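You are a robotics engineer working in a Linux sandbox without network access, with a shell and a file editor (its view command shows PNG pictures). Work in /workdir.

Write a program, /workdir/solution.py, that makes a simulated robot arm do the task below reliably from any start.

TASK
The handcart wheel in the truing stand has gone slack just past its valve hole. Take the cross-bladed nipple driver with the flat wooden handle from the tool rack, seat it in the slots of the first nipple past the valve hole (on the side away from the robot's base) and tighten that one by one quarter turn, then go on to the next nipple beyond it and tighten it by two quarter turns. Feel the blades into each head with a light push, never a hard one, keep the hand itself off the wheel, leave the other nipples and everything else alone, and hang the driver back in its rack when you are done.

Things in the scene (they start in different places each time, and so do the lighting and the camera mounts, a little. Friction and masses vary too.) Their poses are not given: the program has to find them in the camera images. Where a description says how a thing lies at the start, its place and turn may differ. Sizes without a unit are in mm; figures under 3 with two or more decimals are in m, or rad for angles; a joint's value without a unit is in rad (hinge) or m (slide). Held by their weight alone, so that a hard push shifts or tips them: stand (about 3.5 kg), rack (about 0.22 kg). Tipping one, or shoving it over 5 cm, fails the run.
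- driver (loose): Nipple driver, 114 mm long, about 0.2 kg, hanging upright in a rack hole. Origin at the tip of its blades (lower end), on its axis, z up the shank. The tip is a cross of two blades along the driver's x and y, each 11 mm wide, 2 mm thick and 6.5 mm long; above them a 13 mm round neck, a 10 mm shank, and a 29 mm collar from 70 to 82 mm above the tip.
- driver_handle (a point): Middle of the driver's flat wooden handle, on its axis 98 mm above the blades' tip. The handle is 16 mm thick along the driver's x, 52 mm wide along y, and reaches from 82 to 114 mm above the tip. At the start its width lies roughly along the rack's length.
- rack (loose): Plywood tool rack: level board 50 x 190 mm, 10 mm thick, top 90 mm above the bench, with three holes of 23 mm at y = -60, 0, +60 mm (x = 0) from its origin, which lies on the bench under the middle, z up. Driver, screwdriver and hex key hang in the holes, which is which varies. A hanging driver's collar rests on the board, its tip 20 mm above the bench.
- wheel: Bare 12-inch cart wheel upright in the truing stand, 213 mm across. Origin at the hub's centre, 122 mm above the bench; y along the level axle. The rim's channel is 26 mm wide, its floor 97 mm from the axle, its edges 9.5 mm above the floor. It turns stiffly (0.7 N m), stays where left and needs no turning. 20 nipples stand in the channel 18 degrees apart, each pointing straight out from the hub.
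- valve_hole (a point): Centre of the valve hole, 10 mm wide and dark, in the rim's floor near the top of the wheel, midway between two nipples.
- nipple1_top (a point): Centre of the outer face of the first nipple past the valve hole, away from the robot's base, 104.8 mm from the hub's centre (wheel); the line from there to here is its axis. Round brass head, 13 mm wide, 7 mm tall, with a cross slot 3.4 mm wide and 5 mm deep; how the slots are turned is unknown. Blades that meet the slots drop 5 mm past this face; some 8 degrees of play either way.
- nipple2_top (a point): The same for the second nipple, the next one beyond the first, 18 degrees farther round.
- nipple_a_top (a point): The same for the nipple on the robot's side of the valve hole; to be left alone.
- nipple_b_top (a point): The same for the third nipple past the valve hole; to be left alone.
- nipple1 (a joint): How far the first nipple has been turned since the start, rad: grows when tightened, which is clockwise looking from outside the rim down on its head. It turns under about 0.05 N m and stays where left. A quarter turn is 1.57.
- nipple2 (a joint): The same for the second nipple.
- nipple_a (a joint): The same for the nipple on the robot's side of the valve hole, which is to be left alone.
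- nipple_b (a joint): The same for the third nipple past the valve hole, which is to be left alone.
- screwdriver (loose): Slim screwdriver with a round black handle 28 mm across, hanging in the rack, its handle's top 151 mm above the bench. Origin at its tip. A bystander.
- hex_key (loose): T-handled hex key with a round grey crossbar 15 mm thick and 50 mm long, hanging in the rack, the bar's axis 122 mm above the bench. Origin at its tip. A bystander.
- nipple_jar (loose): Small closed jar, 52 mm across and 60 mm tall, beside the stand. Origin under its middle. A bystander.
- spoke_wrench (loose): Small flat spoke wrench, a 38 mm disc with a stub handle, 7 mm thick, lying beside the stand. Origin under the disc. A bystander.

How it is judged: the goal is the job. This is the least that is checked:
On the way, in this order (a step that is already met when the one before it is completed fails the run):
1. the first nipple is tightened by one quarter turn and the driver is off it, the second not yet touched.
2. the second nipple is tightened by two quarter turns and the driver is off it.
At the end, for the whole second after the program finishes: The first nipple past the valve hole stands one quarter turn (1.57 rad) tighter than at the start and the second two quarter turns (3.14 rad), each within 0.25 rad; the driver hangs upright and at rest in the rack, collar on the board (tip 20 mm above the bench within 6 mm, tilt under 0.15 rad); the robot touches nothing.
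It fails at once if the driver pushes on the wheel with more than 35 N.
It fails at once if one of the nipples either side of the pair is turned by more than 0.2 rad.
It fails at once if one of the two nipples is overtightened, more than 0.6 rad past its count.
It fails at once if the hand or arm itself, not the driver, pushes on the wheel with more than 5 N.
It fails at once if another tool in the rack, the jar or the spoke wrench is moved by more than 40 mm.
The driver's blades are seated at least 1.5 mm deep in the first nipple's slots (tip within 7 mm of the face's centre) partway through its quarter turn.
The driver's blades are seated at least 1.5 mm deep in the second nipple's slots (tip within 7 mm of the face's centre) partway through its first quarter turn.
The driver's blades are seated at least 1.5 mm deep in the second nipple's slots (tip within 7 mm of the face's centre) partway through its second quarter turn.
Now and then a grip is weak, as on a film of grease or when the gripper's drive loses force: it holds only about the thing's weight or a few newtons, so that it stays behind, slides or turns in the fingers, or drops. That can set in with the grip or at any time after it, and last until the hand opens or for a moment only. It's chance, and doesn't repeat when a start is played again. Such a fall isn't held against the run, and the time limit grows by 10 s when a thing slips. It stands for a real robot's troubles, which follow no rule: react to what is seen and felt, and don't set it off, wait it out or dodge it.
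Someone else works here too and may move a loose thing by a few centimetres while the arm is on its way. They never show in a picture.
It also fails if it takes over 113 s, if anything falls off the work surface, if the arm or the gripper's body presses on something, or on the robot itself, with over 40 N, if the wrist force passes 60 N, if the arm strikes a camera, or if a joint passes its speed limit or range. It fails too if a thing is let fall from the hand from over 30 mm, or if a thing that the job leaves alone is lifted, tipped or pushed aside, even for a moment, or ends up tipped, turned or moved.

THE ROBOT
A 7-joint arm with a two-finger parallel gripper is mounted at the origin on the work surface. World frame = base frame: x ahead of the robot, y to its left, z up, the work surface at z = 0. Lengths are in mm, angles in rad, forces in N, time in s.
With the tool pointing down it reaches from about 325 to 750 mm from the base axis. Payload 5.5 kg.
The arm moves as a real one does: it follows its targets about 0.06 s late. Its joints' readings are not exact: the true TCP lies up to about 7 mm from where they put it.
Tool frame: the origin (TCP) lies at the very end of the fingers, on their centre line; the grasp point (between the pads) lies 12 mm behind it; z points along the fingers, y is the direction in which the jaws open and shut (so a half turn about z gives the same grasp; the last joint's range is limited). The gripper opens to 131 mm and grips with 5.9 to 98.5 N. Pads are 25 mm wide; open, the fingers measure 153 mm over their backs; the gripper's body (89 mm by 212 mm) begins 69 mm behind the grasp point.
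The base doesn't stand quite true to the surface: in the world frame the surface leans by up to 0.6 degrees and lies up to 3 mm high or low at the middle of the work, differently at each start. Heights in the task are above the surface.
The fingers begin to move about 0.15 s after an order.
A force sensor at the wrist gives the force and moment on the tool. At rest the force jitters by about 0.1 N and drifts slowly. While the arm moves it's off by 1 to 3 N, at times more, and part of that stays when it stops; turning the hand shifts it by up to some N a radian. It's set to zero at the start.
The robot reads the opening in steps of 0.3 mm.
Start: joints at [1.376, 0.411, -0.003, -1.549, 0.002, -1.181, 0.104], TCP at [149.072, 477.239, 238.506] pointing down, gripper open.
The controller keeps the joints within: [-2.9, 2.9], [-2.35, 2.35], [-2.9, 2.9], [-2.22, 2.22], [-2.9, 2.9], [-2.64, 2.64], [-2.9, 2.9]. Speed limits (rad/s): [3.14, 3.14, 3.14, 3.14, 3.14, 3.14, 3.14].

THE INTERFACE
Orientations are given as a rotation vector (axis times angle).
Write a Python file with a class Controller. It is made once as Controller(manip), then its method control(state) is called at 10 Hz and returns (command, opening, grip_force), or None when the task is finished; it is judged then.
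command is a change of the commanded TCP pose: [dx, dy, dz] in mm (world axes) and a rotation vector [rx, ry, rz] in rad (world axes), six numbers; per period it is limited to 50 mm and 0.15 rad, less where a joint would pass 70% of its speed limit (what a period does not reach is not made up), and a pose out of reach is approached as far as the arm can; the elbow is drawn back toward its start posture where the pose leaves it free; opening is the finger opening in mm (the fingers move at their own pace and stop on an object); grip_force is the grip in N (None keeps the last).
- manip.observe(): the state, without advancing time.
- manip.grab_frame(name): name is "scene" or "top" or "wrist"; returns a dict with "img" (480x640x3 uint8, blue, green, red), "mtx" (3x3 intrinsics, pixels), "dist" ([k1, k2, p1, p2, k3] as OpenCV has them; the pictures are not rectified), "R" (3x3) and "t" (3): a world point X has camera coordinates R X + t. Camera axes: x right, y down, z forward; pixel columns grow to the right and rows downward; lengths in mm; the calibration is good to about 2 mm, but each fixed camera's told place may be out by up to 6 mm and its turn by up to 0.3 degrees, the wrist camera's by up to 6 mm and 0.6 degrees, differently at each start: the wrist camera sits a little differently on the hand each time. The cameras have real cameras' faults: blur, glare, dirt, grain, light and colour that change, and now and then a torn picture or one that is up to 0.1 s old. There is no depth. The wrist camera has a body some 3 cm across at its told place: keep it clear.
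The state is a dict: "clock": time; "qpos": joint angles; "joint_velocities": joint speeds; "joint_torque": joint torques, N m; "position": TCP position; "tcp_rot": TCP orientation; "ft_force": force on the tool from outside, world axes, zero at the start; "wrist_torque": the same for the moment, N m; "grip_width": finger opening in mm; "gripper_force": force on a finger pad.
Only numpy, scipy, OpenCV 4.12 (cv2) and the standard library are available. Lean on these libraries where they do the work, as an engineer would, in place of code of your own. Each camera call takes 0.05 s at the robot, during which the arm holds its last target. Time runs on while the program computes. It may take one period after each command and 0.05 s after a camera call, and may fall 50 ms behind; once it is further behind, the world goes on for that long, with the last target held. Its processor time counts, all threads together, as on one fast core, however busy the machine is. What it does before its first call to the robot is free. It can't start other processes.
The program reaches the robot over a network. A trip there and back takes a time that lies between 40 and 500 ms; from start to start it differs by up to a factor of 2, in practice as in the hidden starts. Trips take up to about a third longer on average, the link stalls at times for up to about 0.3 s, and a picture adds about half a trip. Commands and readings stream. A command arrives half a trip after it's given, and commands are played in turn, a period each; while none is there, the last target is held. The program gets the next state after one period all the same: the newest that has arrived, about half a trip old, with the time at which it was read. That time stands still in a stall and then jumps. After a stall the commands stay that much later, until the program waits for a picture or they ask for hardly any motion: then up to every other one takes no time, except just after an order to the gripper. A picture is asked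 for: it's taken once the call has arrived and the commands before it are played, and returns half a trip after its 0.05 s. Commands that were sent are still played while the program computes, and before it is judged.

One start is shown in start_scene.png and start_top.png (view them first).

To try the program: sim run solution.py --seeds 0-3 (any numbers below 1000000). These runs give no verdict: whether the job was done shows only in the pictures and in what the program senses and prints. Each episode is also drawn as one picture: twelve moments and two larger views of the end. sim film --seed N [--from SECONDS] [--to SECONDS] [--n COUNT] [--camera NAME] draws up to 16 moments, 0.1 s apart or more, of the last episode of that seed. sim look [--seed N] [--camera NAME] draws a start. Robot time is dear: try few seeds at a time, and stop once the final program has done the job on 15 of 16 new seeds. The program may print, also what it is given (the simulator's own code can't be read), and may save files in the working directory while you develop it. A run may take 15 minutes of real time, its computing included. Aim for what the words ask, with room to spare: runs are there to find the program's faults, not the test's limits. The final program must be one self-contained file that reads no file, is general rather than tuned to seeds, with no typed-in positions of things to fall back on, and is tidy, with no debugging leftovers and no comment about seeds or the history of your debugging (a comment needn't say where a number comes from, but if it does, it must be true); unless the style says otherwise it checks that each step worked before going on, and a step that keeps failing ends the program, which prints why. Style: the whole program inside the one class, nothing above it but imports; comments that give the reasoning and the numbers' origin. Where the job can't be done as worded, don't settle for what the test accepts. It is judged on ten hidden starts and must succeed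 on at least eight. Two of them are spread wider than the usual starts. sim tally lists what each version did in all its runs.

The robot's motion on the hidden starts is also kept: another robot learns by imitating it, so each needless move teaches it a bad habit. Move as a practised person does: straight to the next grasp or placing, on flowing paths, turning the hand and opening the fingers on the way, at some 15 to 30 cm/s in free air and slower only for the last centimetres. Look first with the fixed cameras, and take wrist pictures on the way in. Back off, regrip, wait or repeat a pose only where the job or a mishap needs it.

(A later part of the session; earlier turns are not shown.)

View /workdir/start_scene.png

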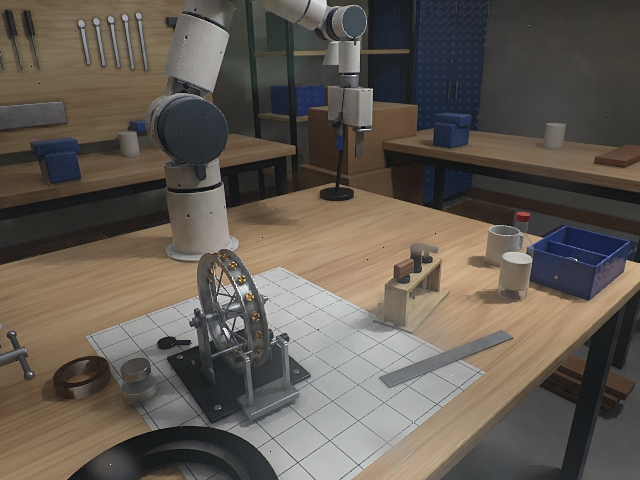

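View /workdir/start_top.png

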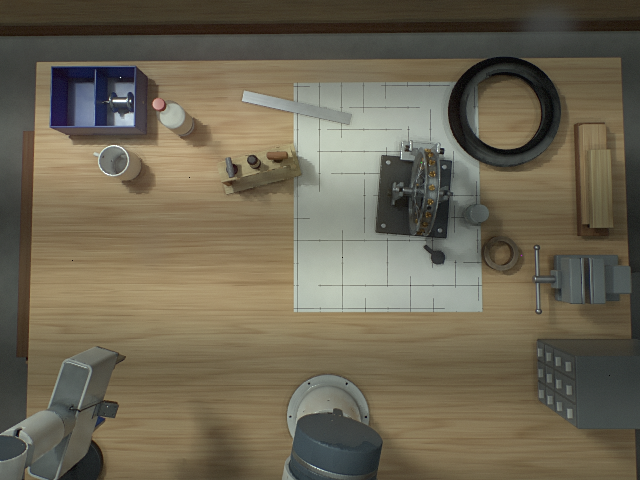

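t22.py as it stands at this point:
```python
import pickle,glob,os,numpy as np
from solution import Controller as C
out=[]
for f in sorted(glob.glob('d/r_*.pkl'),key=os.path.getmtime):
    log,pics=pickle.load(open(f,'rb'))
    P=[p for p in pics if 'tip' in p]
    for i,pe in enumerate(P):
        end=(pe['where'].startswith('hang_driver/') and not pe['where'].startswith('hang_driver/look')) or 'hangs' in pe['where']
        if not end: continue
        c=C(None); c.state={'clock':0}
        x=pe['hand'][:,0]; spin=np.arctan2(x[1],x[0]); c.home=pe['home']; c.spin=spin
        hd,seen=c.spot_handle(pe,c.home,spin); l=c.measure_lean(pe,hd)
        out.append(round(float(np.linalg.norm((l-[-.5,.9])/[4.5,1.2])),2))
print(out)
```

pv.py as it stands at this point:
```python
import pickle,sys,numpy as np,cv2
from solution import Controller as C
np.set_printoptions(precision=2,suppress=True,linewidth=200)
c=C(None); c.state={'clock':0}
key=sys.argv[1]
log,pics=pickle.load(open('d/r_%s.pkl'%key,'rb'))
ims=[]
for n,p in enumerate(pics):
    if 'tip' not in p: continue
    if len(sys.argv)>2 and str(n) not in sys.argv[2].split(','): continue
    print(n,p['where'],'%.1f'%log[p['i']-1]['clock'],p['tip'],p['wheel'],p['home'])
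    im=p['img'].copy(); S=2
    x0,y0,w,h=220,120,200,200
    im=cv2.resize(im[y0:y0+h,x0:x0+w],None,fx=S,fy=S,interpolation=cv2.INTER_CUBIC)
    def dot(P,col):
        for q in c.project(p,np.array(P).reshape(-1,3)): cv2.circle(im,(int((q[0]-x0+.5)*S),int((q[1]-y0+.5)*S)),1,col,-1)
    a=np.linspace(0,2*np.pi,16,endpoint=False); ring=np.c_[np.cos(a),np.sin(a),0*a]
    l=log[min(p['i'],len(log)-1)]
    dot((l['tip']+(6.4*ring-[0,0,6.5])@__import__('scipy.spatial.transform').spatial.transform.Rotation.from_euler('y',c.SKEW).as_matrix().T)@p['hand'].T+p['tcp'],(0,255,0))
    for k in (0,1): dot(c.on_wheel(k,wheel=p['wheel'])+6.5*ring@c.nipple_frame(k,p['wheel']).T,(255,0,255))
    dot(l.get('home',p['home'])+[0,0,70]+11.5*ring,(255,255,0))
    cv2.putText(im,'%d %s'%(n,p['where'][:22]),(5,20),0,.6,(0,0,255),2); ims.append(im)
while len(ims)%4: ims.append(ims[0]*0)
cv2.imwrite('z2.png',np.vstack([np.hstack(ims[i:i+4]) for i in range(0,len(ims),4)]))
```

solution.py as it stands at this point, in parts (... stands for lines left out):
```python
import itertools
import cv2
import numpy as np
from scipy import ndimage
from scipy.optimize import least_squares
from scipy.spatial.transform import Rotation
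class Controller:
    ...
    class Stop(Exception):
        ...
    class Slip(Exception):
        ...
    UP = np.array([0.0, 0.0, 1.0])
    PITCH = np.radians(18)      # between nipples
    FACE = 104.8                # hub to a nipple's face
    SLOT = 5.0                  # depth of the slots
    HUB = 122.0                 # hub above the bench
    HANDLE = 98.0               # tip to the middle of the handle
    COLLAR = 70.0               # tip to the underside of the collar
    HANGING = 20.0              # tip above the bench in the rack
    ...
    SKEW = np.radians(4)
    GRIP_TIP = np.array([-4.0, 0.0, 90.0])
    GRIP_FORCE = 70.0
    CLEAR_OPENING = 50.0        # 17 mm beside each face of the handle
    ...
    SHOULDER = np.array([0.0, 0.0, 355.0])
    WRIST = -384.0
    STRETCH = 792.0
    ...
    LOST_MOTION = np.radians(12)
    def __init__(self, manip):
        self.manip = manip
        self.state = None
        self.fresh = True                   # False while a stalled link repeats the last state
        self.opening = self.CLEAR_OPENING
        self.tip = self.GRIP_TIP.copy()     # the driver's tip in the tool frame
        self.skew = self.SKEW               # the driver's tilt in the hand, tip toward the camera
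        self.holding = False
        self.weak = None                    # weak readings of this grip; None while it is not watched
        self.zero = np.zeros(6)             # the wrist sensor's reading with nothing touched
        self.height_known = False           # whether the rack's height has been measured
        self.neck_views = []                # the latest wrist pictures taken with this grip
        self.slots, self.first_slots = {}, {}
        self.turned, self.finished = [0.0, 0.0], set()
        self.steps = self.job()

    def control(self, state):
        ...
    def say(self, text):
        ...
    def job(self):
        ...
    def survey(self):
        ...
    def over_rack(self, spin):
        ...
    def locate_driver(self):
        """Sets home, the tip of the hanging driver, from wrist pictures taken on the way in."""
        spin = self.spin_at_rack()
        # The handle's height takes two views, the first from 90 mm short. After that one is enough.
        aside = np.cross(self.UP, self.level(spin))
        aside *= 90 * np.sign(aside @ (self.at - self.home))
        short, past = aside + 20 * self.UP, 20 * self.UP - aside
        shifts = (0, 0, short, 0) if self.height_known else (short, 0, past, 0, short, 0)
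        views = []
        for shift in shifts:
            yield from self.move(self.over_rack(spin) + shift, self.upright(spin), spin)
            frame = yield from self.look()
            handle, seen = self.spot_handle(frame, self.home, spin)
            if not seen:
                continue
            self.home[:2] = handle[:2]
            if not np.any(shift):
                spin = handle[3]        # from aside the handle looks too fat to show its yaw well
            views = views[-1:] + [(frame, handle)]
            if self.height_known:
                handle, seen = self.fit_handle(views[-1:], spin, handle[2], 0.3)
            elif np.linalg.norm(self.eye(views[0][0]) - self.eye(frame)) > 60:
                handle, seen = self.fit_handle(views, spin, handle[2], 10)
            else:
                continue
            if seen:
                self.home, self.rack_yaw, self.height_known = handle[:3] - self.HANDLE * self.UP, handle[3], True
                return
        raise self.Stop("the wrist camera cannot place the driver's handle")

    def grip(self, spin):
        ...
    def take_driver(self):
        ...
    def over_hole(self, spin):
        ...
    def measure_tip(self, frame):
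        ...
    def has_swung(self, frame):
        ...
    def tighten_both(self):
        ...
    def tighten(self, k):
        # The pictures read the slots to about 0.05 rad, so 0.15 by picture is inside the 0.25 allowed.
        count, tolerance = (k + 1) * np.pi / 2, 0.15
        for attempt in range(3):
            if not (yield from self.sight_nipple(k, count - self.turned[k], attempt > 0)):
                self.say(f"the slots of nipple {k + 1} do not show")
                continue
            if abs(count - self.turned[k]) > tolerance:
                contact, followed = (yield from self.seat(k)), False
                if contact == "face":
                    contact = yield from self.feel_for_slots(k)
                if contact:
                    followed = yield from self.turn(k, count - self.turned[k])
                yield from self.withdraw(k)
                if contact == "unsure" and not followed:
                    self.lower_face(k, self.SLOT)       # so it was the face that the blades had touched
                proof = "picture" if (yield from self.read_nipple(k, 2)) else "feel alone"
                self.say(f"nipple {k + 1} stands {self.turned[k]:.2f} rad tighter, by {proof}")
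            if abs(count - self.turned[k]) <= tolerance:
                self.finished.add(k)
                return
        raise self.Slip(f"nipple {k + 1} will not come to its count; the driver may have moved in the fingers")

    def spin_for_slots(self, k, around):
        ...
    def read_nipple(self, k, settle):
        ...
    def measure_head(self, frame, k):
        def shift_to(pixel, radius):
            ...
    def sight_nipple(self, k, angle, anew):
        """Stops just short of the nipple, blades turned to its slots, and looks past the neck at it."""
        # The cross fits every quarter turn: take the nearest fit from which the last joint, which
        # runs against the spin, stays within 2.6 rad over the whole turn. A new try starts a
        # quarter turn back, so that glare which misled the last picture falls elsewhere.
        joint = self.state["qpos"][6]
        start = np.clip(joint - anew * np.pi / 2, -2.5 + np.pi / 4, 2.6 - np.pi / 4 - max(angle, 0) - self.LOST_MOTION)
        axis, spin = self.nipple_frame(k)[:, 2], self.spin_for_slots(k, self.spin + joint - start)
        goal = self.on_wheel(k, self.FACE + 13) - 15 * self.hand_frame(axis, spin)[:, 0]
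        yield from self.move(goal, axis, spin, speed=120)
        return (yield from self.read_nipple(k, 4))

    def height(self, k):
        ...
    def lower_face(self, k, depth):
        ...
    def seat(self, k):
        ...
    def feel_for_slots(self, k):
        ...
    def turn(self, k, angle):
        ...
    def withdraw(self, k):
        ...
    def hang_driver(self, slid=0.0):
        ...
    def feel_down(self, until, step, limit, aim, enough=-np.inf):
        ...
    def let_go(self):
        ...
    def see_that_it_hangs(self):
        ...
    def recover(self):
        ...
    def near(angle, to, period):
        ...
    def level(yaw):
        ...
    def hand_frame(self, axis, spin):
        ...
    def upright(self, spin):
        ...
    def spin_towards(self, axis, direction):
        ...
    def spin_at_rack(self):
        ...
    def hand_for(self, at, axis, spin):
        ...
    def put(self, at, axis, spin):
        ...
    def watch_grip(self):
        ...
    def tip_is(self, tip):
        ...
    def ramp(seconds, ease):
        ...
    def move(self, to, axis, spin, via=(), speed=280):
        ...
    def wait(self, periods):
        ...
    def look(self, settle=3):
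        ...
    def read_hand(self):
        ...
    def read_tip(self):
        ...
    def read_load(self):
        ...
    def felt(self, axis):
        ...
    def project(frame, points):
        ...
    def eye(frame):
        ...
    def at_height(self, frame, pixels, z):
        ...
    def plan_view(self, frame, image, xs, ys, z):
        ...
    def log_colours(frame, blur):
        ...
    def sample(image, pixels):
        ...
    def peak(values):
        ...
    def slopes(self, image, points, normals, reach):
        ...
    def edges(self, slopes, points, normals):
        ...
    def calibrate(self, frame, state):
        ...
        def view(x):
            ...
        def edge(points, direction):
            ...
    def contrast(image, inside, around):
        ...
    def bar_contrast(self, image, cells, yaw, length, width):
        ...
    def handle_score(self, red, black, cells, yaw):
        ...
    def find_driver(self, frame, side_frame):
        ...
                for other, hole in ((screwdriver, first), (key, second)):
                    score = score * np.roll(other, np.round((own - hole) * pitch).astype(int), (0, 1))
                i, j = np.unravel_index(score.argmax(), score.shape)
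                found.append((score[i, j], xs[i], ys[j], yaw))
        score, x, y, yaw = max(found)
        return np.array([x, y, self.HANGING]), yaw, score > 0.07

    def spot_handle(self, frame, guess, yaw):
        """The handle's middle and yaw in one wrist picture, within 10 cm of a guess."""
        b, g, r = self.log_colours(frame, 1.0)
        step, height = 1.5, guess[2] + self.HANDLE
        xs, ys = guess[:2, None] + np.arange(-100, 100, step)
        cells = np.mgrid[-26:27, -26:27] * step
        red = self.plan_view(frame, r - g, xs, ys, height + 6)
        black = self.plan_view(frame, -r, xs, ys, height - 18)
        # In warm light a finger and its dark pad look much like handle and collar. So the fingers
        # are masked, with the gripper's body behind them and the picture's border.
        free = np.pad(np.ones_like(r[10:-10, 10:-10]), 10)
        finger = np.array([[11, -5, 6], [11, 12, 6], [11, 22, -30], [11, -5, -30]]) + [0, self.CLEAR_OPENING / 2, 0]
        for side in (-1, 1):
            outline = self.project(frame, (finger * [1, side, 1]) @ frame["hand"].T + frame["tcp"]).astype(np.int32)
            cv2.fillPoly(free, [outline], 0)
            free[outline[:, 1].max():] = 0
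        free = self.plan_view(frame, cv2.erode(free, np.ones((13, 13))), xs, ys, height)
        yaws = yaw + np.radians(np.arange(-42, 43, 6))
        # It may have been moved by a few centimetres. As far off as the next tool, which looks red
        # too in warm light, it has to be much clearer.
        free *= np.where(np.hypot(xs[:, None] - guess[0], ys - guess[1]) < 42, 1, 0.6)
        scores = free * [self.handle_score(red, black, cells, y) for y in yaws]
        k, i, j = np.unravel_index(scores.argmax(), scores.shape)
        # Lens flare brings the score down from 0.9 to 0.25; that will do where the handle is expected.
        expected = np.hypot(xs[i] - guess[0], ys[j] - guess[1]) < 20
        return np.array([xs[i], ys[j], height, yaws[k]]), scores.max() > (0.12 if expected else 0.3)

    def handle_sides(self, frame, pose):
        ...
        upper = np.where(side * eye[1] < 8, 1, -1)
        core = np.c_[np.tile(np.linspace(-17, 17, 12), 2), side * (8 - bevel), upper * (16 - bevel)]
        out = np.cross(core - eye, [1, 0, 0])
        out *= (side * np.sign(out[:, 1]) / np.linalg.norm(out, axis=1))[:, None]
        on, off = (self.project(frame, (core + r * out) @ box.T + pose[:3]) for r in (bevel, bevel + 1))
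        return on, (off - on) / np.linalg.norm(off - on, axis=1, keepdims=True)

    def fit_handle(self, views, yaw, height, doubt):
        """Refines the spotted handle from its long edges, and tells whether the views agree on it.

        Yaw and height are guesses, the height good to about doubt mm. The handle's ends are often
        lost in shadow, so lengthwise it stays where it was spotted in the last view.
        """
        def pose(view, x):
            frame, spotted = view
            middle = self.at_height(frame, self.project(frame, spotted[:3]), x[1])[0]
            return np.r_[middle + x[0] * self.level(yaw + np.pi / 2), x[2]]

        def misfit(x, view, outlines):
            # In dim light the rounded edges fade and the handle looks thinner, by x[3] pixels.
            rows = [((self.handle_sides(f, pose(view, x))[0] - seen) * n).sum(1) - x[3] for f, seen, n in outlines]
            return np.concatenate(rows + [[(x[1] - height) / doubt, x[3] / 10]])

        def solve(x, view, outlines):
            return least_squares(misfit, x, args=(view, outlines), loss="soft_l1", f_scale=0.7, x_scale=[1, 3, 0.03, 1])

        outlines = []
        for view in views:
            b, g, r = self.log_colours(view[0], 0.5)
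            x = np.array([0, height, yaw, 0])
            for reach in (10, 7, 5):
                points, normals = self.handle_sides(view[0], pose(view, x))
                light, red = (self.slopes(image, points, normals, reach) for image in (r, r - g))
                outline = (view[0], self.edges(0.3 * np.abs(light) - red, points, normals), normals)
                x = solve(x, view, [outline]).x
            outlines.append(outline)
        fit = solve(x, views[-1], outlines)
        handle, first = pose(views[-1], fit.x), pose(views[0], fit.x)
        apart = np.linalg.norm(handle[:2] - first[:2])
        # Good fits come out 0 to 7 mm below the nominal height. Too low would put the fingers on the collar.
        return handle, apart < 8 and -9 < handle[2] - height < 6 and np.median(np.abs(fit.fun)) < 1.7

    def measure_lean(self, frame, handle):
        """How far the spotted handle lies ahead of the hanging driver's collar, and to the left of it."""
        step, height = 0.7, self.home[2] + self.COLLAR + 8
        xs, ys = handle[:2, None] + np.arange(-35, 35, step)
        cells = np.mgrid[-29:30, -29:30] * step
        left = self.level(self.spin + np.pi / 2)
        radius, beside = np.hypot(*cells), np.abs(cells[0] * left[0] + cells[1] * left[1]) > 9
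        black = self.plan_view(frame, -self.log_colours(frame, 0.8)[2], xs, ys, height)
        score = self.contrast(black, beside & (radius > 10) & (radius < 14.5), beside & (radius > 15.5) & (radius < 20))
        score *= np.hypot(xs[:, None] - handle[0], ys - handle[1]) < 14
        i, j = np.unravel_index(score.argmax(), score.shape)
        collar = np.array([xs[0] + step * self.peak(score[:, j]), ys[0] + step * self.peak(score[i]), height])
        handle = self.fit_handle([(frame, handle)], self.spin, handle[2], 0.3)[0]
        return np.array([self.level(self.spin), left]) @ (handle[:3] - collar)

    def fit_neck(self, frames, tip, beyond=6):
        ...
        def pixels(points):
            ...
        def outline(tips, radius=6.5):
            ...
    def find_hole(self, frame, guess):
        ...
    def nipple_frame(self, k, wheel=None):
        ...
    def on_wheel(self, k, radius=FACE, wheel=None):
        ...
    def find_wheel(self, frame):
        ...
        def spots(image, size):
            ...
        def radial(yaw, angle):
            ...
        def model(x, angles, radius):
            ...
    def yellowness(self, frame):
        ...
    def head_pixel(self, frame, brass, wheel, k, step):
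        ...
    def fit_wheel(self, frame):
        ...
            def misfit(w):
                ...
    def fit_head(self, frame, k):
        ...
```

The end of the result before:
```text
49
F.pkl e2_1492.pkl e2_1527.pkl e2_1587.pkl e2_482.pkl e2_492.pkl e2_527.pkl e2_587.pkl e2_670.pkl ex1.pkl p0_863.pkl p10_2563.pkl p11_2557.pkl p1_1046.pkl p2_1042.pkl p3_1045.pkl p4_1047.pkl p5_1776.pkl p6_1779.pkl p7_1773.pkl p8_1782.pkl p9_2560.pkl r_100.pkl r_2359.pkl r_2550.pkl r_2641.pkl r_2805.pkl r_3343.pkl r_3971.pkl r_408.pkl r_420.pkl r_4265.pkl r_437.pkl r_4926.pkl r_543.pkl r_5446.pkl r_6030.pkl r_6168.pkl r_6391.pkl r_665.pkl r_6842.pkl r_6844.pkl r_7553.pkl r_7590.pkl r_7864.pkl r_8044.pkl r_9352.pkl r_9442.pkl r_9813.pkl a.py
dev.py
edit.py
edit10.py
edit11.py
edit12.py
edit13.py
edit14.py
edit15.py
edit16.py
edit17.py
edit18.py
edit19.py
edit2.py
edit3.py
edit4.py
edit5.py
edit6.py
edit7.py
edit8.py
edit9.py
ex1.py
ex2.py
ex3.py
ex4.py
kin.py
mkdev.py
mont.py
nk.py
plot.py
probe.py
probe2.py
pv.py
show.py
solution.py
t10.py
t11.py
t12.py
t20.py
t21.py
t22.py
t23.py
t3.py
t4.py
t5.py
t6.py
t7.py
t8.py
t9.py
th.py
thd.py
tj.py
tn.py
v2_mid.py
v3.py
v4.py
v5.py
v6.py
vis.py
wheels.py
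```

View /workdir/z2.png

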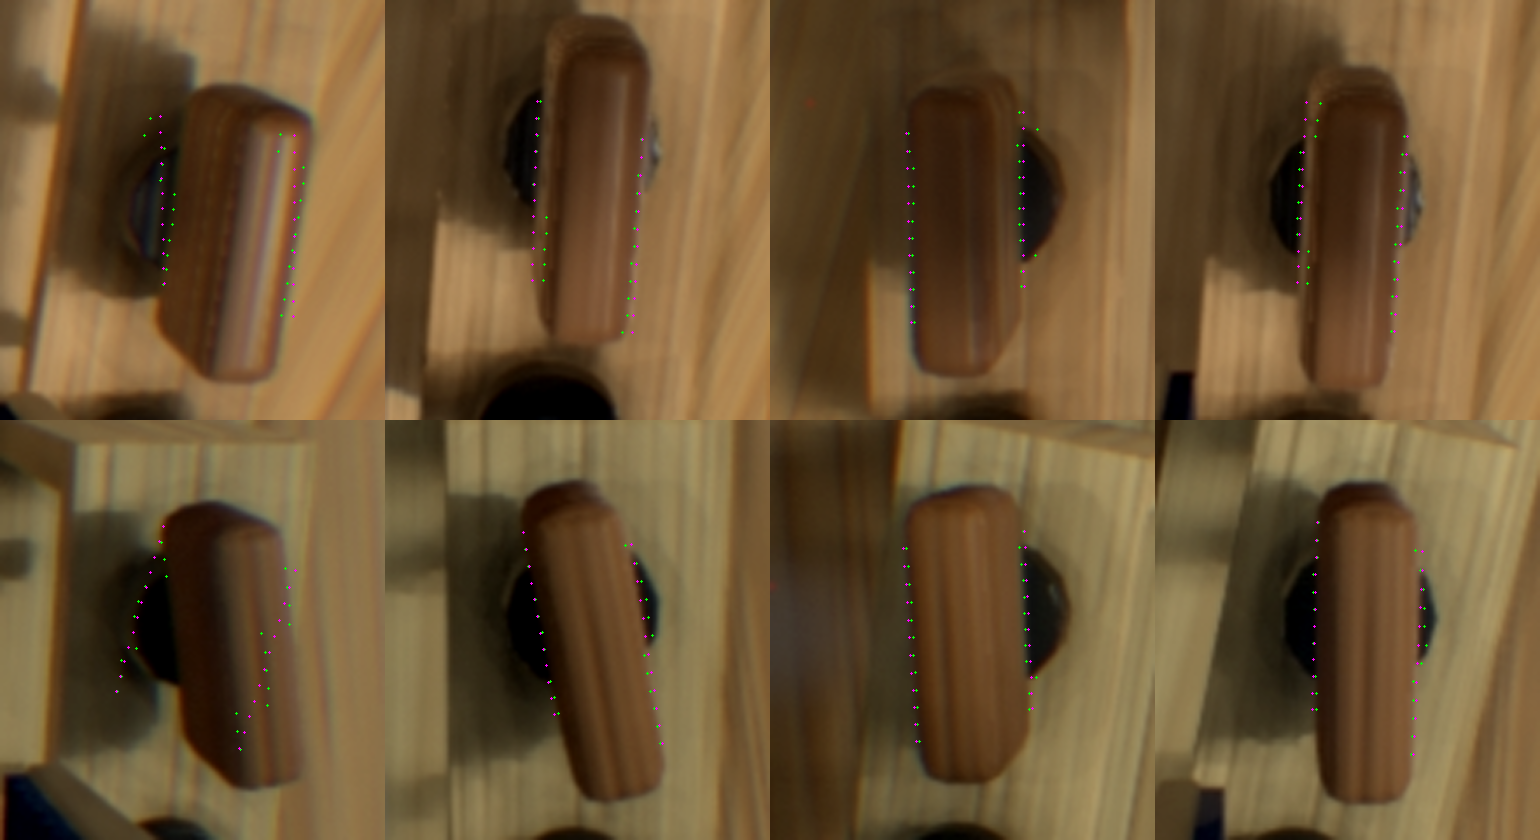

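```bash
cd /workdir && cat > t24.py <<'E'
import pickle,glob,os,time,numpy as np,cv2
from solution import Controller as C
c=C(None)
def tex(f):
    g=np.log(f['img'][...,1].astype(np.float32)+12)
    g=cv2.GaussianBlur(g,(0,0),1.0)-cv2.GaussianBlur(g,(0,0),4)
    return g/np.sqrt(cv2.GaussianBlur(g*g,(0,0),10)+1e-5)
def bench(a,b,zs=np.arange(-24,21,2.),rows=(20,260),cols=(20,620)):
    px=np.mgrid[cols[0]:cols[1]:3,rows[0]:rows[1]:3].reshape(2,-1).T
    ta,tb=tex(a),tex(b)[px[:,1],px[:,0]]
    p0=c.at_height(b,px,0); ray=(c.eye(b)-p0)/c.eye(b)[2]
    q=c.project(a,p0); ok=((q>10)&(q<[630,290])).all(1)
    sc=np.array([np.corrcoef(c.sample(ta,c.project(a,p0[ok]+z*ray[ok])),tb[ok])[0,1] for z in zs])
    return zs[0]+2*c.peak(sc),sc.max(),np.median(sc)
for f in sorted(glob.glob('d/r_*.pkl'),key=os.path.getmtime):
    log,pics=pickle.load(open(f,'rb'))
    P=[p for p in pics if 'locate' in p['where']]
    N=[p for p in pics if p['where'].startswith('take_driver/look')]
    s=''
    for a,b in zip(P,P[1:]):
        if np.linalg.norm(c.eye(a)-c.eye(b))<60: continue
        t=time.time(); s+=' | %5.1f %.2f %.2f'%bench(a,b); t=time.time()-t
    print(f[4:-4].rjust(5),'handle-fit %5.1f'%(N[0]['home'][2]-20 if N else np.nan),s,'%.2fs'%t if s else '')
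E
python3 t24.py
```

```text
 2550 handle-fit   0.0  
 9442 handle-fit   0.0  
 3971 handle-fit   0.0  
 6844 handle-fit   0.0  
  100 handle-fit   0.0  
 6168 handle-fit   0.0  
  408 handle-fit   0.0  
 8044 handle-fit  -3.1  |  -0.9 0.69 0.02 0.04s
 2359 handle-fit  -3.9  |  -5.1 0.69 0.22 0.04s
 2641 handle-fit  -3.5  |  -3.1 0.82 -0.12 0.04s
  543 handle-fit  -2.9  |  10.4 0.66 0.33 |  20.0 0.78 0.59 0.03s
 3343 handle-fit  -1.9  |   0.2 0.73 -0.04 0.04s
 4926 handle-fit  -5.3  |  -5.4 0.83 -0.03 0.04s
  437 handle-fit  -1.4  |  -1.8 0.71 0.07 0.04s
 7553 handle-fit  -2.6  |  -1.6 0.84 -0.00 0.04s
 2805 handle-fit  -3.6  |  -1.9 0.75 0.11 0.04s
 6842 handle-fit  -2.5  |  -2.4 0.79 -0.12 0.04s
 6391 handle-fit  -5.1  |  -4.8 0.73 -0.11 0.04s
 9813 handle-fit   nan  |   7.1 0.66 0.34 0.03s
 9352 handle-fit  -1.9  |  -0.9 0.71 0.03 |   1.4 0.50 0.42 0.03s
 7864 handle-fit  -2.1  |  -2.8 0.71 -0.02 0.04s
  420 handle-fit  -0.7  |  -1.1 0.68 -0.06 0.04s
 5446 handle-fit  -6.7  |  -5.8 0.74 -0.01 0.04s
 7590 handle-fit  -7.3  |  -4.1 0.65 0.10 0.04s
  665 handle-fit   nan  |  -2.2 0.77 0.09 |  -2.6 0.75 0.15 |  -2.9 0.77 0.23 0.03s
 6030 handle-fit   nan  |  -7.3 0.81 -0.03 |  -7.6 0.81 -0.05 |  -9.0 0.80 0.00 |  -7.9 0.83 -0.05 |  -7.8 0.84 -0.05 0.04s
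 4265 handle-fit  -4.4  |  -4.4 0.80 0.12 0.04s
```

```bash
cd /workdir && cat >> t24.py <<'E'
np.set_printoptions(precision=2,suppress=True,linewidth=200)
ims=[]
for k in ('543','9813','9352'):
    log,pics=pickle.load(open('d/r_%s.pkl'%k,'rb'))
    P=[p for p in pics if 'locate' in p['where']]
    for p in P: print(k,c.eye(p),p['hand'][:,0],p['i']); ims.append(cv2.resize(p['img'][:340],None,fx=.7,fy=.7))
while len(ims)%3: ims.append(ims[0]*0)
cv2.imwrite('z2.png',np.vstack([np.hstack(ims[i:i+3]) for i in range(0,len(ims),3)]))
E
python3 t24.py | tail -12
```

View /workdir/z2.png

```text
 4265 handle-fit  -4.4  |  -4.4 0.80 0.12 0.04s
543 [327.25 314.05 384.18] [-0.    1.   -0.06] 20
543 [378.97 224.67 360.5 ] [-0.67  0.74 -0.06] 34
543 [369.35 298.73 360.75] [-0.1   0.99 -0.06] 47
543 [422.34 306.64 360.44] [-0.    1.   -0.06] 55
9813 [406.26 440.08 389.64] [ 0.34  0.94 -0.06] 18
9813 [454.38 392.35 366.83] [-0.28  0.96 -0.06] 31
9813 [444.69 409.46 366.81] [ 0.24  0.97 -0.06] 44
9813 [489.   400.81 366.99] [ 0.24  0.97 -0.06] 52
9352 [354.12 195.07 389.35] [ 0.18  0.98 -0.06] 24
9352 [438.68 181.14 362.9 ] [ 0.17  0.98 -0.06] 34
9352 [465.46  43.49 362.6 ] [-0.1  -0.99 -0.07] 556
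```

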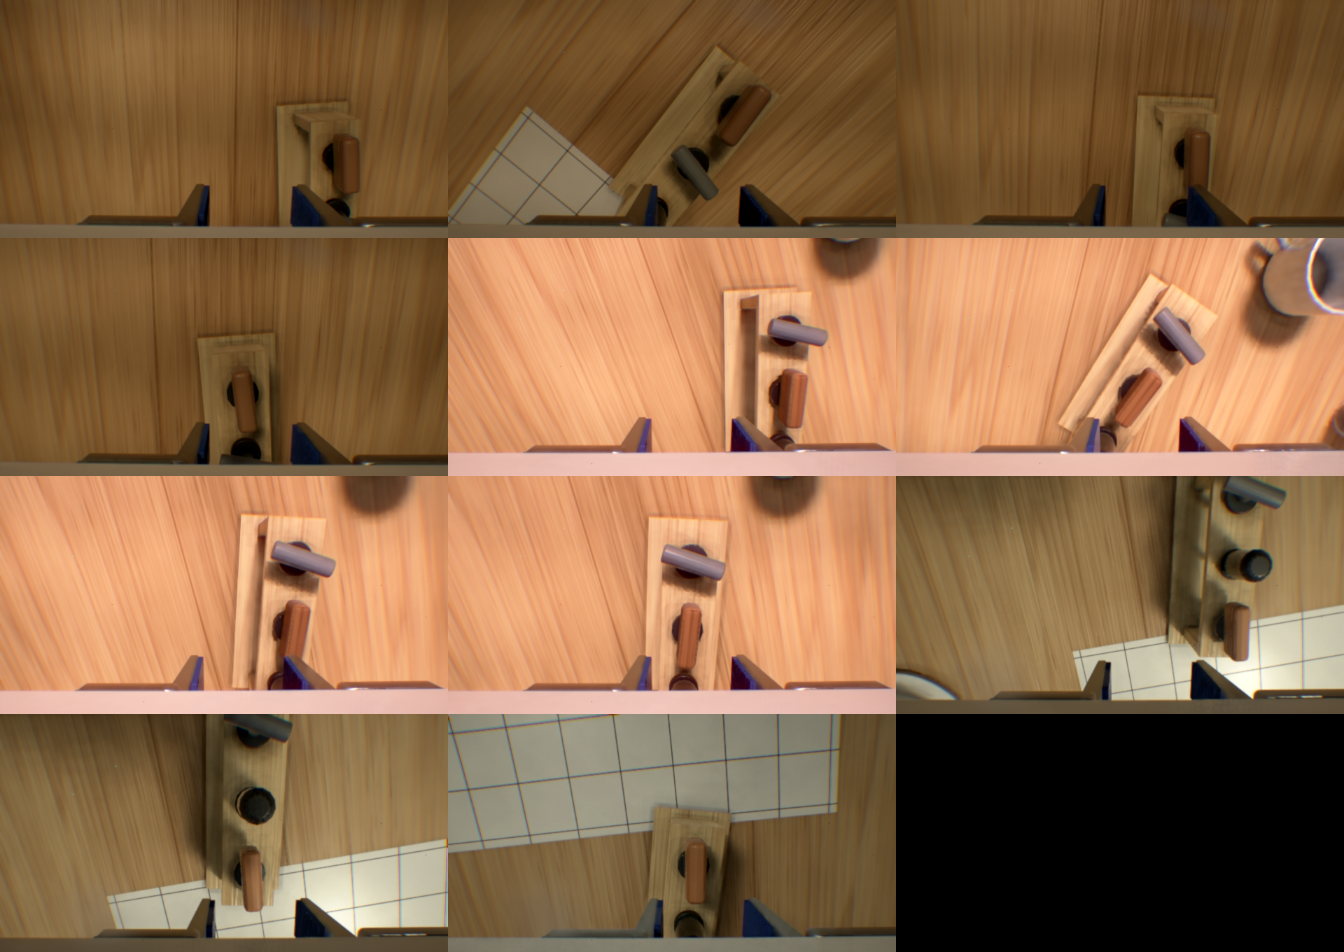

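```bash
cd /workdir && cat > edit20.py <<'E'
s=open('solution.py').read()
def rep(a,b):
    global s
    assert s.count(a)==1,a
    s=s.replace(a,b)
def between(a,b,new):
    global s
    i=s.index(a); j=s.index(b,i); s=s[:i]+new+s[j:]
between("        # The handle's height takes two views","        raise self.Stop(\"the wrist camera cannot place the driver's handle\")",
'''        # The bench's height takes two views, the first from 90 mm short, across the wood's grain.
        # After that one is enough. Further views from aside are for when glare has spoilt these.
        short, aside = np.array([-90, 0, 20]), np.array([-60, 60, 20])
        last = None
        for shift in (0, 0, short, 0) if self.height_known else (short, 0, aside, 0, short, 0):
            yield from self.move(self.over_rack(spin) + shift, self.upright(spin), spin)
            frame = yield from self.look()
            if last and not self.height_known:
                bench, self.height_known = self.find_bench(last, frame)
                if self.height_known:
                    self.home[2] = bench + self.HANGING
            last = frame
            handle, seen = self.spot_handle(frame, self.home, spin)
            if seen:
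                self.home[:2] = handle[:2]
            # From aside the handle looks too fat to show its yaw well.
            if seen and self.height_known and not np.any(shift):
                handle, seen = self.fit_handle(frame, handle)
                if seen:
                    self.home[:2], self.rack_yaw = handle[:2], handle[3]
                    return
''')
between("    def fit_handle(self, views","    def measure_lean",
'''    def fit_handle(self, frame, spotted):
        """Refines the spotted handle from its long edges, and tells whether they fit a handle.

        Its ends are often lost in shadow, so lengthwise it stays where it was spotted.
        """
        def pose(x):
            return spotted + np.r_[x[0] * self.level(spotted[3] + np.pi / 2), x[1]]

        def misfit(x):
            # In dim light the rounded edges fade and the handle looks thinner, by x[2] pixels.
            return np.r_[((self.handle_sides(frame, pose(x))[0] - seen) * normals).sum(1) - x[2], x[2] / 10]

        b, g, r = self.log_colours(frame, 0.5)
        x = np.zeros(3)
        for reach in (10, 7, 5):
            points, normals = self.handle_sides(frame, pose(x))
            light, red = (self.slopes(image, points, normals, reach) for image in (r, r - g))
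            seen = self.edges(0.3 * np.abs(light) - red, points, normals)
            x = least_squares(misfit, x, loss="soft_l1", f_scale=0.7, x_scale=[1, 0.03, 1]).x
        self.res = np.median(np.abs(misfit(x)))
        return pose(x), np.median(np.abs(misfit(x))) < 1.7

''')
rep("self.fit_handle([(frame, handle)], self.spin, handle[2], 0.3)[0]","self.fit_handle(frame, handle)[0]")
rep('''    def spot_handle(self''','''    def find_bench(self, first, second):
        """The bench's height by the arm's readings: the level at which its grain agrees in two wrist pictures."""
        def grain(frame):
            # Evened out, so that faint grain in shadow counts as much as the edges of things on the bench.
            fine = self.log_colours(frame, 1.0)[1] - self.log_colours(frame, 4.0)[1]
            return fine / np.sqrt(cv2.GaussianBlur(fine ** 2, (0, 0), 10) + 1e-5)

        # The fingers come into the picture below row 260.
        pixels = np.mgrid[20:620:3, 20:260:3].reshape(2, -1).T
        there = self.project(first, self.at_height(second, pixels, 0))
        pixels = pixels[((there > 10) & (there < [630, 290])).all(1)]
        image, seen = grain(first), self.sample(grain(second), pixels)
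        # The arm's error, the bench's height and its lean add up to 12 mm at most.
        heights = np.arange(-22, 19, 2)
        match = [np.corrcoef(self.sample(image, self.project(first, self.at_height(second, pixels, z))), seen)[0, 1]
                 for z in heights]
        height = heights[0] + 2 * self.peak(match)
        return height, max(match) - np.median(match) > 0.25 and abs(height) < 14

    def spot_handle(self''')
rep("whether the rack's height has been measured","whether the bench's height has been measured")
open('solution.py','w').write(s)
E
python3 edit20.py; cat > t25.py <<'E'
import pickle,glob,os,time,numpy as np,cv2
from solution import Controller as C
np.set_printoptions(precision=2,suppress=True,linewidth=200)
for f in sorted(glob.glob('d/r_*.pkl'),key=os.path.getmtime)[7:]:
    log,pics=pickle.load(open(f,'rb'))
    P=[p for p in pics if 'locate' in p['where']]
    N=[p for p in pics if p['where'].startswith('take_driver/look')]
    c=C(None); t=time.time(); z,ok=c.find_bench(P[0],P[1]); t=time.time()-t
    p=P[1]; x=p['hand'][:,0]; spin=np.arctan2(x[1],x[0]); home=np.r_[p['home'][:2],20+z]
    hd,seen=c.spot_handle(p,home,spin); h,ok2=c.fit_handle(p,hd)
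    print(f[4:-4].rjust(5),'%.1f %s %.2fs'%(z,ok,t),seen,ok2,'%.2f'%c.res,h-hd,h[:3]-N[0]['home']-[0,0,98] if N else '')
E
python3 t25.py; python3 t22.py; python3 pv.py 4265
```

View /workdir/z2.png

View /workdir/pics/film_160_111.png

```text
 8044 -0.9 True 0.07s True True 1.60 [-1.24  0.6   0.   -0.05] [0.1  0.83 2.2 ]
 2359 -5.1 True 0.06s True True 0.31 [-1.19 -0.16  0.   -0.05] [ 0.08  1.04 -1.24]
 2641 -3.1 True 0.06s True True 0.87 [-0.48  0.02  0.   -0.06] [ 0.04 -0.43  0.46]
  543 10.4 True 0.05s True True 0.27 [-0.47 -0.    0.    0.14] [-3.66 -6.08 13.27]
 3343 0.1 True 0.07s True True 0.55 [-0.78  0.38  0.    0.04] [-0.41  0.78  2.01]
 4926 -5.4 True 0.06s True True 0.70 [-2.45 -0.61  0.   -0.05] [-0.   -0.34 -0.15]
  437 -1.8 True 0.07s True True 0.49 [-0.73 -0.29  0.   -0.04] [-0.12  0.36 -0.38]
 7553 -1.6 True 0.06s True True 0.55 [-1.34 -0.    0.   -0.04] [-0.18  0.74  0.94]
 2805 -2.0 True 0.06s True True 1.21 [ 1.   -0.14  0.   -0.08] [-0.19  1.01  1.64]
 6842 -2.4 True 0.06s True True 0.92 [ 0.3  -0.08  0.   -0.08] [0.29 0.67 0.06]
 6391 -4.8 True 0.07s True True 0.92 [ 0.08 -0.03  0.    0.  ] [-0.11  0.04  0.22]
 9813 7.0 True 0.06s True True 0.18 [-0.89  0.22  0.   -0.09] 
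 9352 -0.9 True 0.07s True True 0.71 [ 0.78 -0.05  0.   -0.03] [-0.26  0.57  1.01]
 7864 -2.8 True 0.06s True True 1.13 [ 0.64  0.34  0.   -0.05] [ 0.92 -1.14 -0.65]
  420 -1.1 True 0.07s True True 0.34 [0.26 0.1  0.   0.03] [ 0.48 -1.11 -0.4 ]
 5446 -5.8 True 0.07s True True 1.08 [ 2.22  1.39  0.   -0.04] [-0.72  0.59  0.93]
 7590 -4.1 True 0.06s True True 0.84 [-0.04 -0.02  0.   -0.06] [0.12 0.05 3.24]
  665 -2.2 True 0.06s True True 0.25 [0.65 0.16 0.   0.06] 
 6030 -7.3 True 0.07s True True 0.37 [ 2.17  0.08  0.   -0.02] 
 4265 -4.4 True 0.06s True True 0.60 [-1.92 -0.93  0.   -0.02] [ 0.31 -0.72 -0.04]
[0.75, 0.56, 0.66, 0.37, 0.14, 0.44, 0.32, 0.24, 0.42, 0.55, 0.25, 0.3, 0.46, 0.08, 0.72, 1.8, 0.61]
3 take_driver/locate_driver/look/look/wait 4.3 [-4.  0. 90.] [ 597.9  -107.05  122.      0.2    -0.24] [590.  127.5  20. ]
4 take_driver/locate_driver/look/look/wait 5.7 [-4.  0. 90.] [ 597.9  -107.05  122.      0.2    -0.24] [586.  135.5  20. ]
5 take_driver/look/look/wait 9.6 [-4.9  -0.   92.57] [ 597.9  -107.05  122.      0.2    -0.24] [587.27 134.29  15.65]
6 look/look/wait 11.9 [-8.96 -0.58 92.57] [ 597.9  -107.05  122.      0.2    -0.24] [587.27 134.29  15.65]
7 tighten/sight_nipple/read_nipple/look/look/wait 13.8 [-8.96 -0.58 92.57] [ 596.9  -104.    117.92    0.21   -0.25] [587.27 134.29  15.65]
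```

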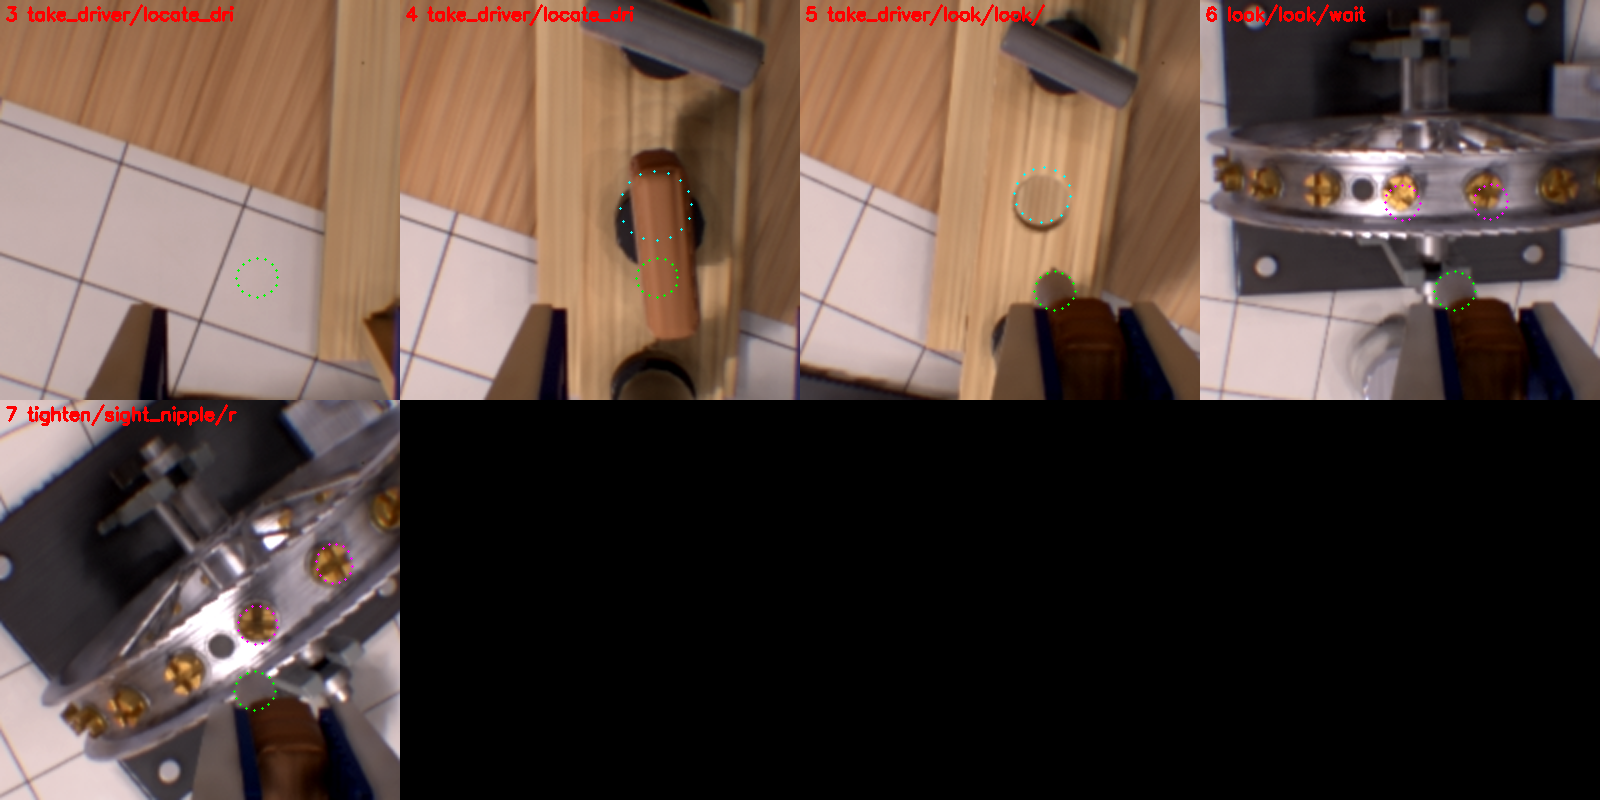

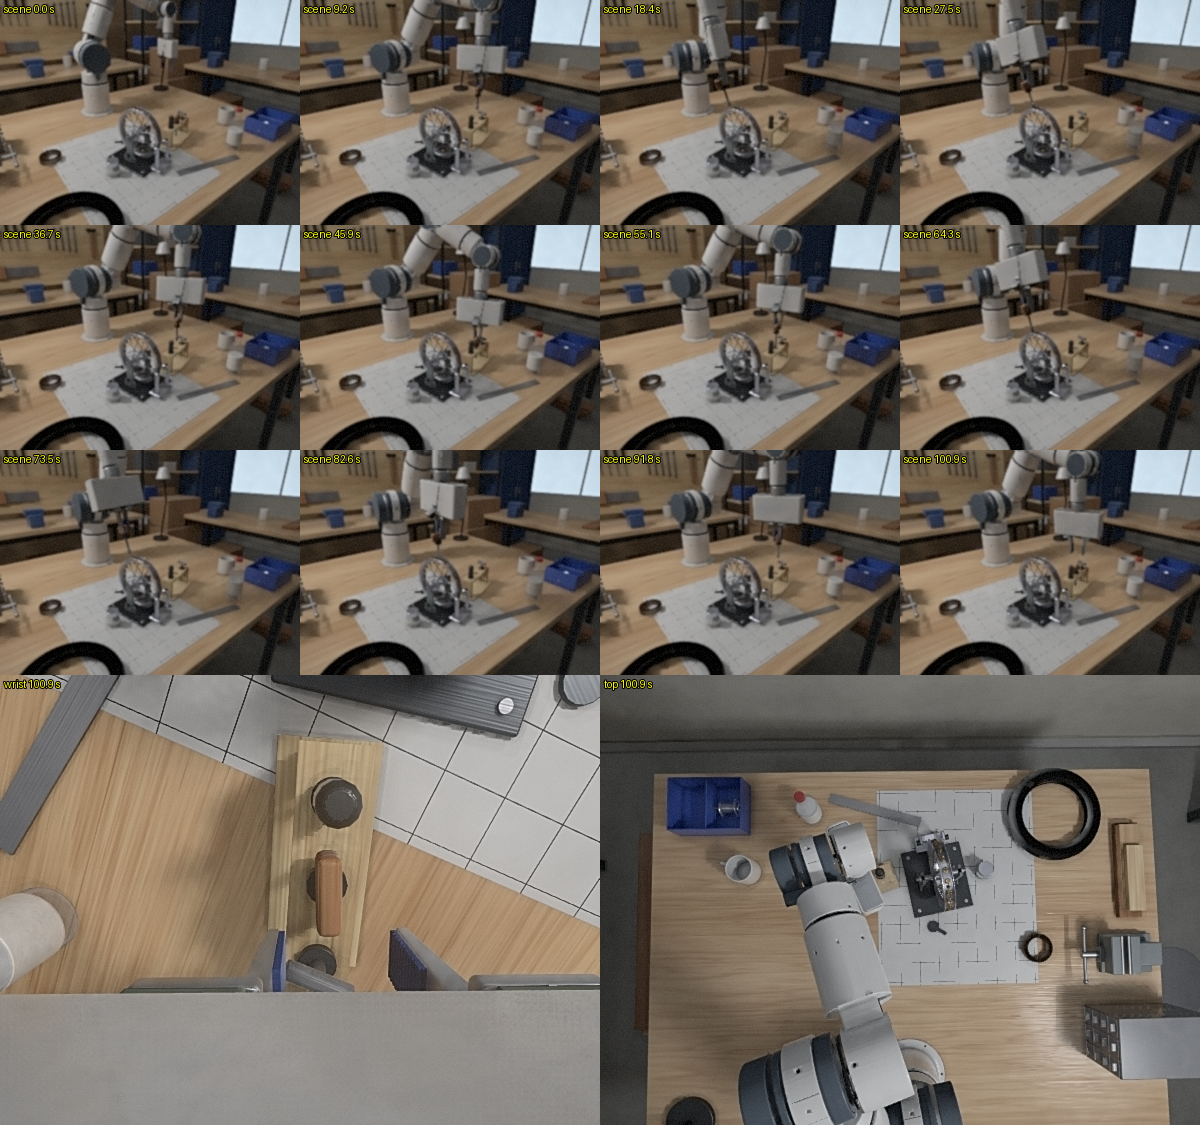

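```bash
cd /workdir && cat > edit21.py <<'E'
exec(open('edit20.py').read().split('between("        # The handle')[0])
between("        # The bench's height takes two views","            yield from self.move(self.over_rack(spin) + shift",
'''        # The bench's height takes two views, the first from 90 mm short. After that one is enough.
        # Should that baseline run along the wood's grain, the next one runs across it.
        aside = np.cross(self.UP, self.level(spin))
        short = 90 * np.sign(aside @ (self.at - self.home)) * aside + 20 * self.UP
        across, last = np.array([-90, 0, 20]), None
        for shift in (0, 0, short, 0) if self.height_known else (short, 0, across, 0, short, 0):
''')
rep("        self.res = np.median(np.abs(misfit(x)))\n","")
rep("        return pose(x), np.median(np.abs(misfit(x))) < 1.7","        return pose(x), np.median(np.abs(misfit(x))) < 2.2      # real handles leave up to 1.6 pixels")
rep("        for attempt in range(3):","        for attempt in range(4):")
between("        # runs against the spin, stays within","        axis, spin = self.nipple_frame(k)[:, 2], self.spin_for_slots(k, self.spin + joint",
'''        # runs against the spin, stays within 2.6 rad over the whole turn. A new try starts a
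        # quarter turn round, so that glare which misled the last picture falls elsewhere.
        joint, low, high = self.state["qpos"][6], np.pi / 4 - 2.5, 2.6 - np.pi / 4 - max(angle, 0) - self.LOST_MOTION
        start = np.clip(joint + anew * np.copysign(np.pi / 2, (low + high) / 2 - joint), low, high)
''')
open('solution.py','w').write(s)
E
python3 edit21.py; awk 'length>120' solution.py; python3 mkdev.py; sim run dev.py --seeds 108,111,112
```

```text
seed 108: ran (56.78 s, 1.32 s of it while the program computed)
  peaks (forces smoothed over 0.04 s; joint_speed as a share of its limit): {'wrist_N': 21.79, 'joint_speed': 0.43}
  printed:
    key 665
      9.2 s  holding the driver
     22.5 s  nipple 1: touch at -5.3 mm, floor
     26.6 s  nipple 1 stands 1.57 rad tighter, by picture
     37.4 s  nipple 2: touch at -5.7 mm, floor
     43.7 s  nipple 2 stands 3.13 rad tighter, by picture
     54.8 s  done
seed 111: ran (60.11 s, 1.51 s of it while the program computed)
  peaks (forces smoothed over 0.04 s; joint_speed as a share of its limit): {'wrist_N': 16.6, 'joint_speed': 0.35}
  printed:
    key 4265
      9.6 s  holding the driver
     22.9 s  nipple 1: touch at -5.4 mm, floor
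     27.0 s  nipple 1 stands 1.61 rad tighter, by picture
     36.9 s  nipple 2: touch at -4.0 mm, floor
     43.2 s  nipple 2 stands 3.10 rad tighter, by picture
     53.6 s  the driver leans in the rack
     58.2 s  done
seed 112: ran (70.3 s, 1.61 s of it while the program computed)
  peaks (forces smoothed over 0.04 s; joint_speed as a share of its limit): {'wrist_N': 25.24, 'joint_speed': 0.38}
  printed:
    key 6030
      8.7 s  holding the driver
     19.9 s  nipple 1: touch at -2.0 mm, face
     25.5 s  nipple 1: slots not found
     26.7 s  nipple 1 stands 0.00 rad tighter, by picture
     37.1 s  nipple 1: touch at -4.9 mm, floor
     41.2 s  nipple 1 stands 1.58 rad tighter, by picture
     50.6 s  nipple 2: touch at -4.8 mm, floor
     56.9 s  nipple 2 stands 3.17 rad tighter, by picture
     68.4 s  done
seed 108 drawn, picture: /workdir/pics/film_166_108.png
seed 111 drawn, picture: /workdir/pics/film_166_111.png
seed 112 drawn, picture: /workdir/pics/film_166_112.png
3 run
```

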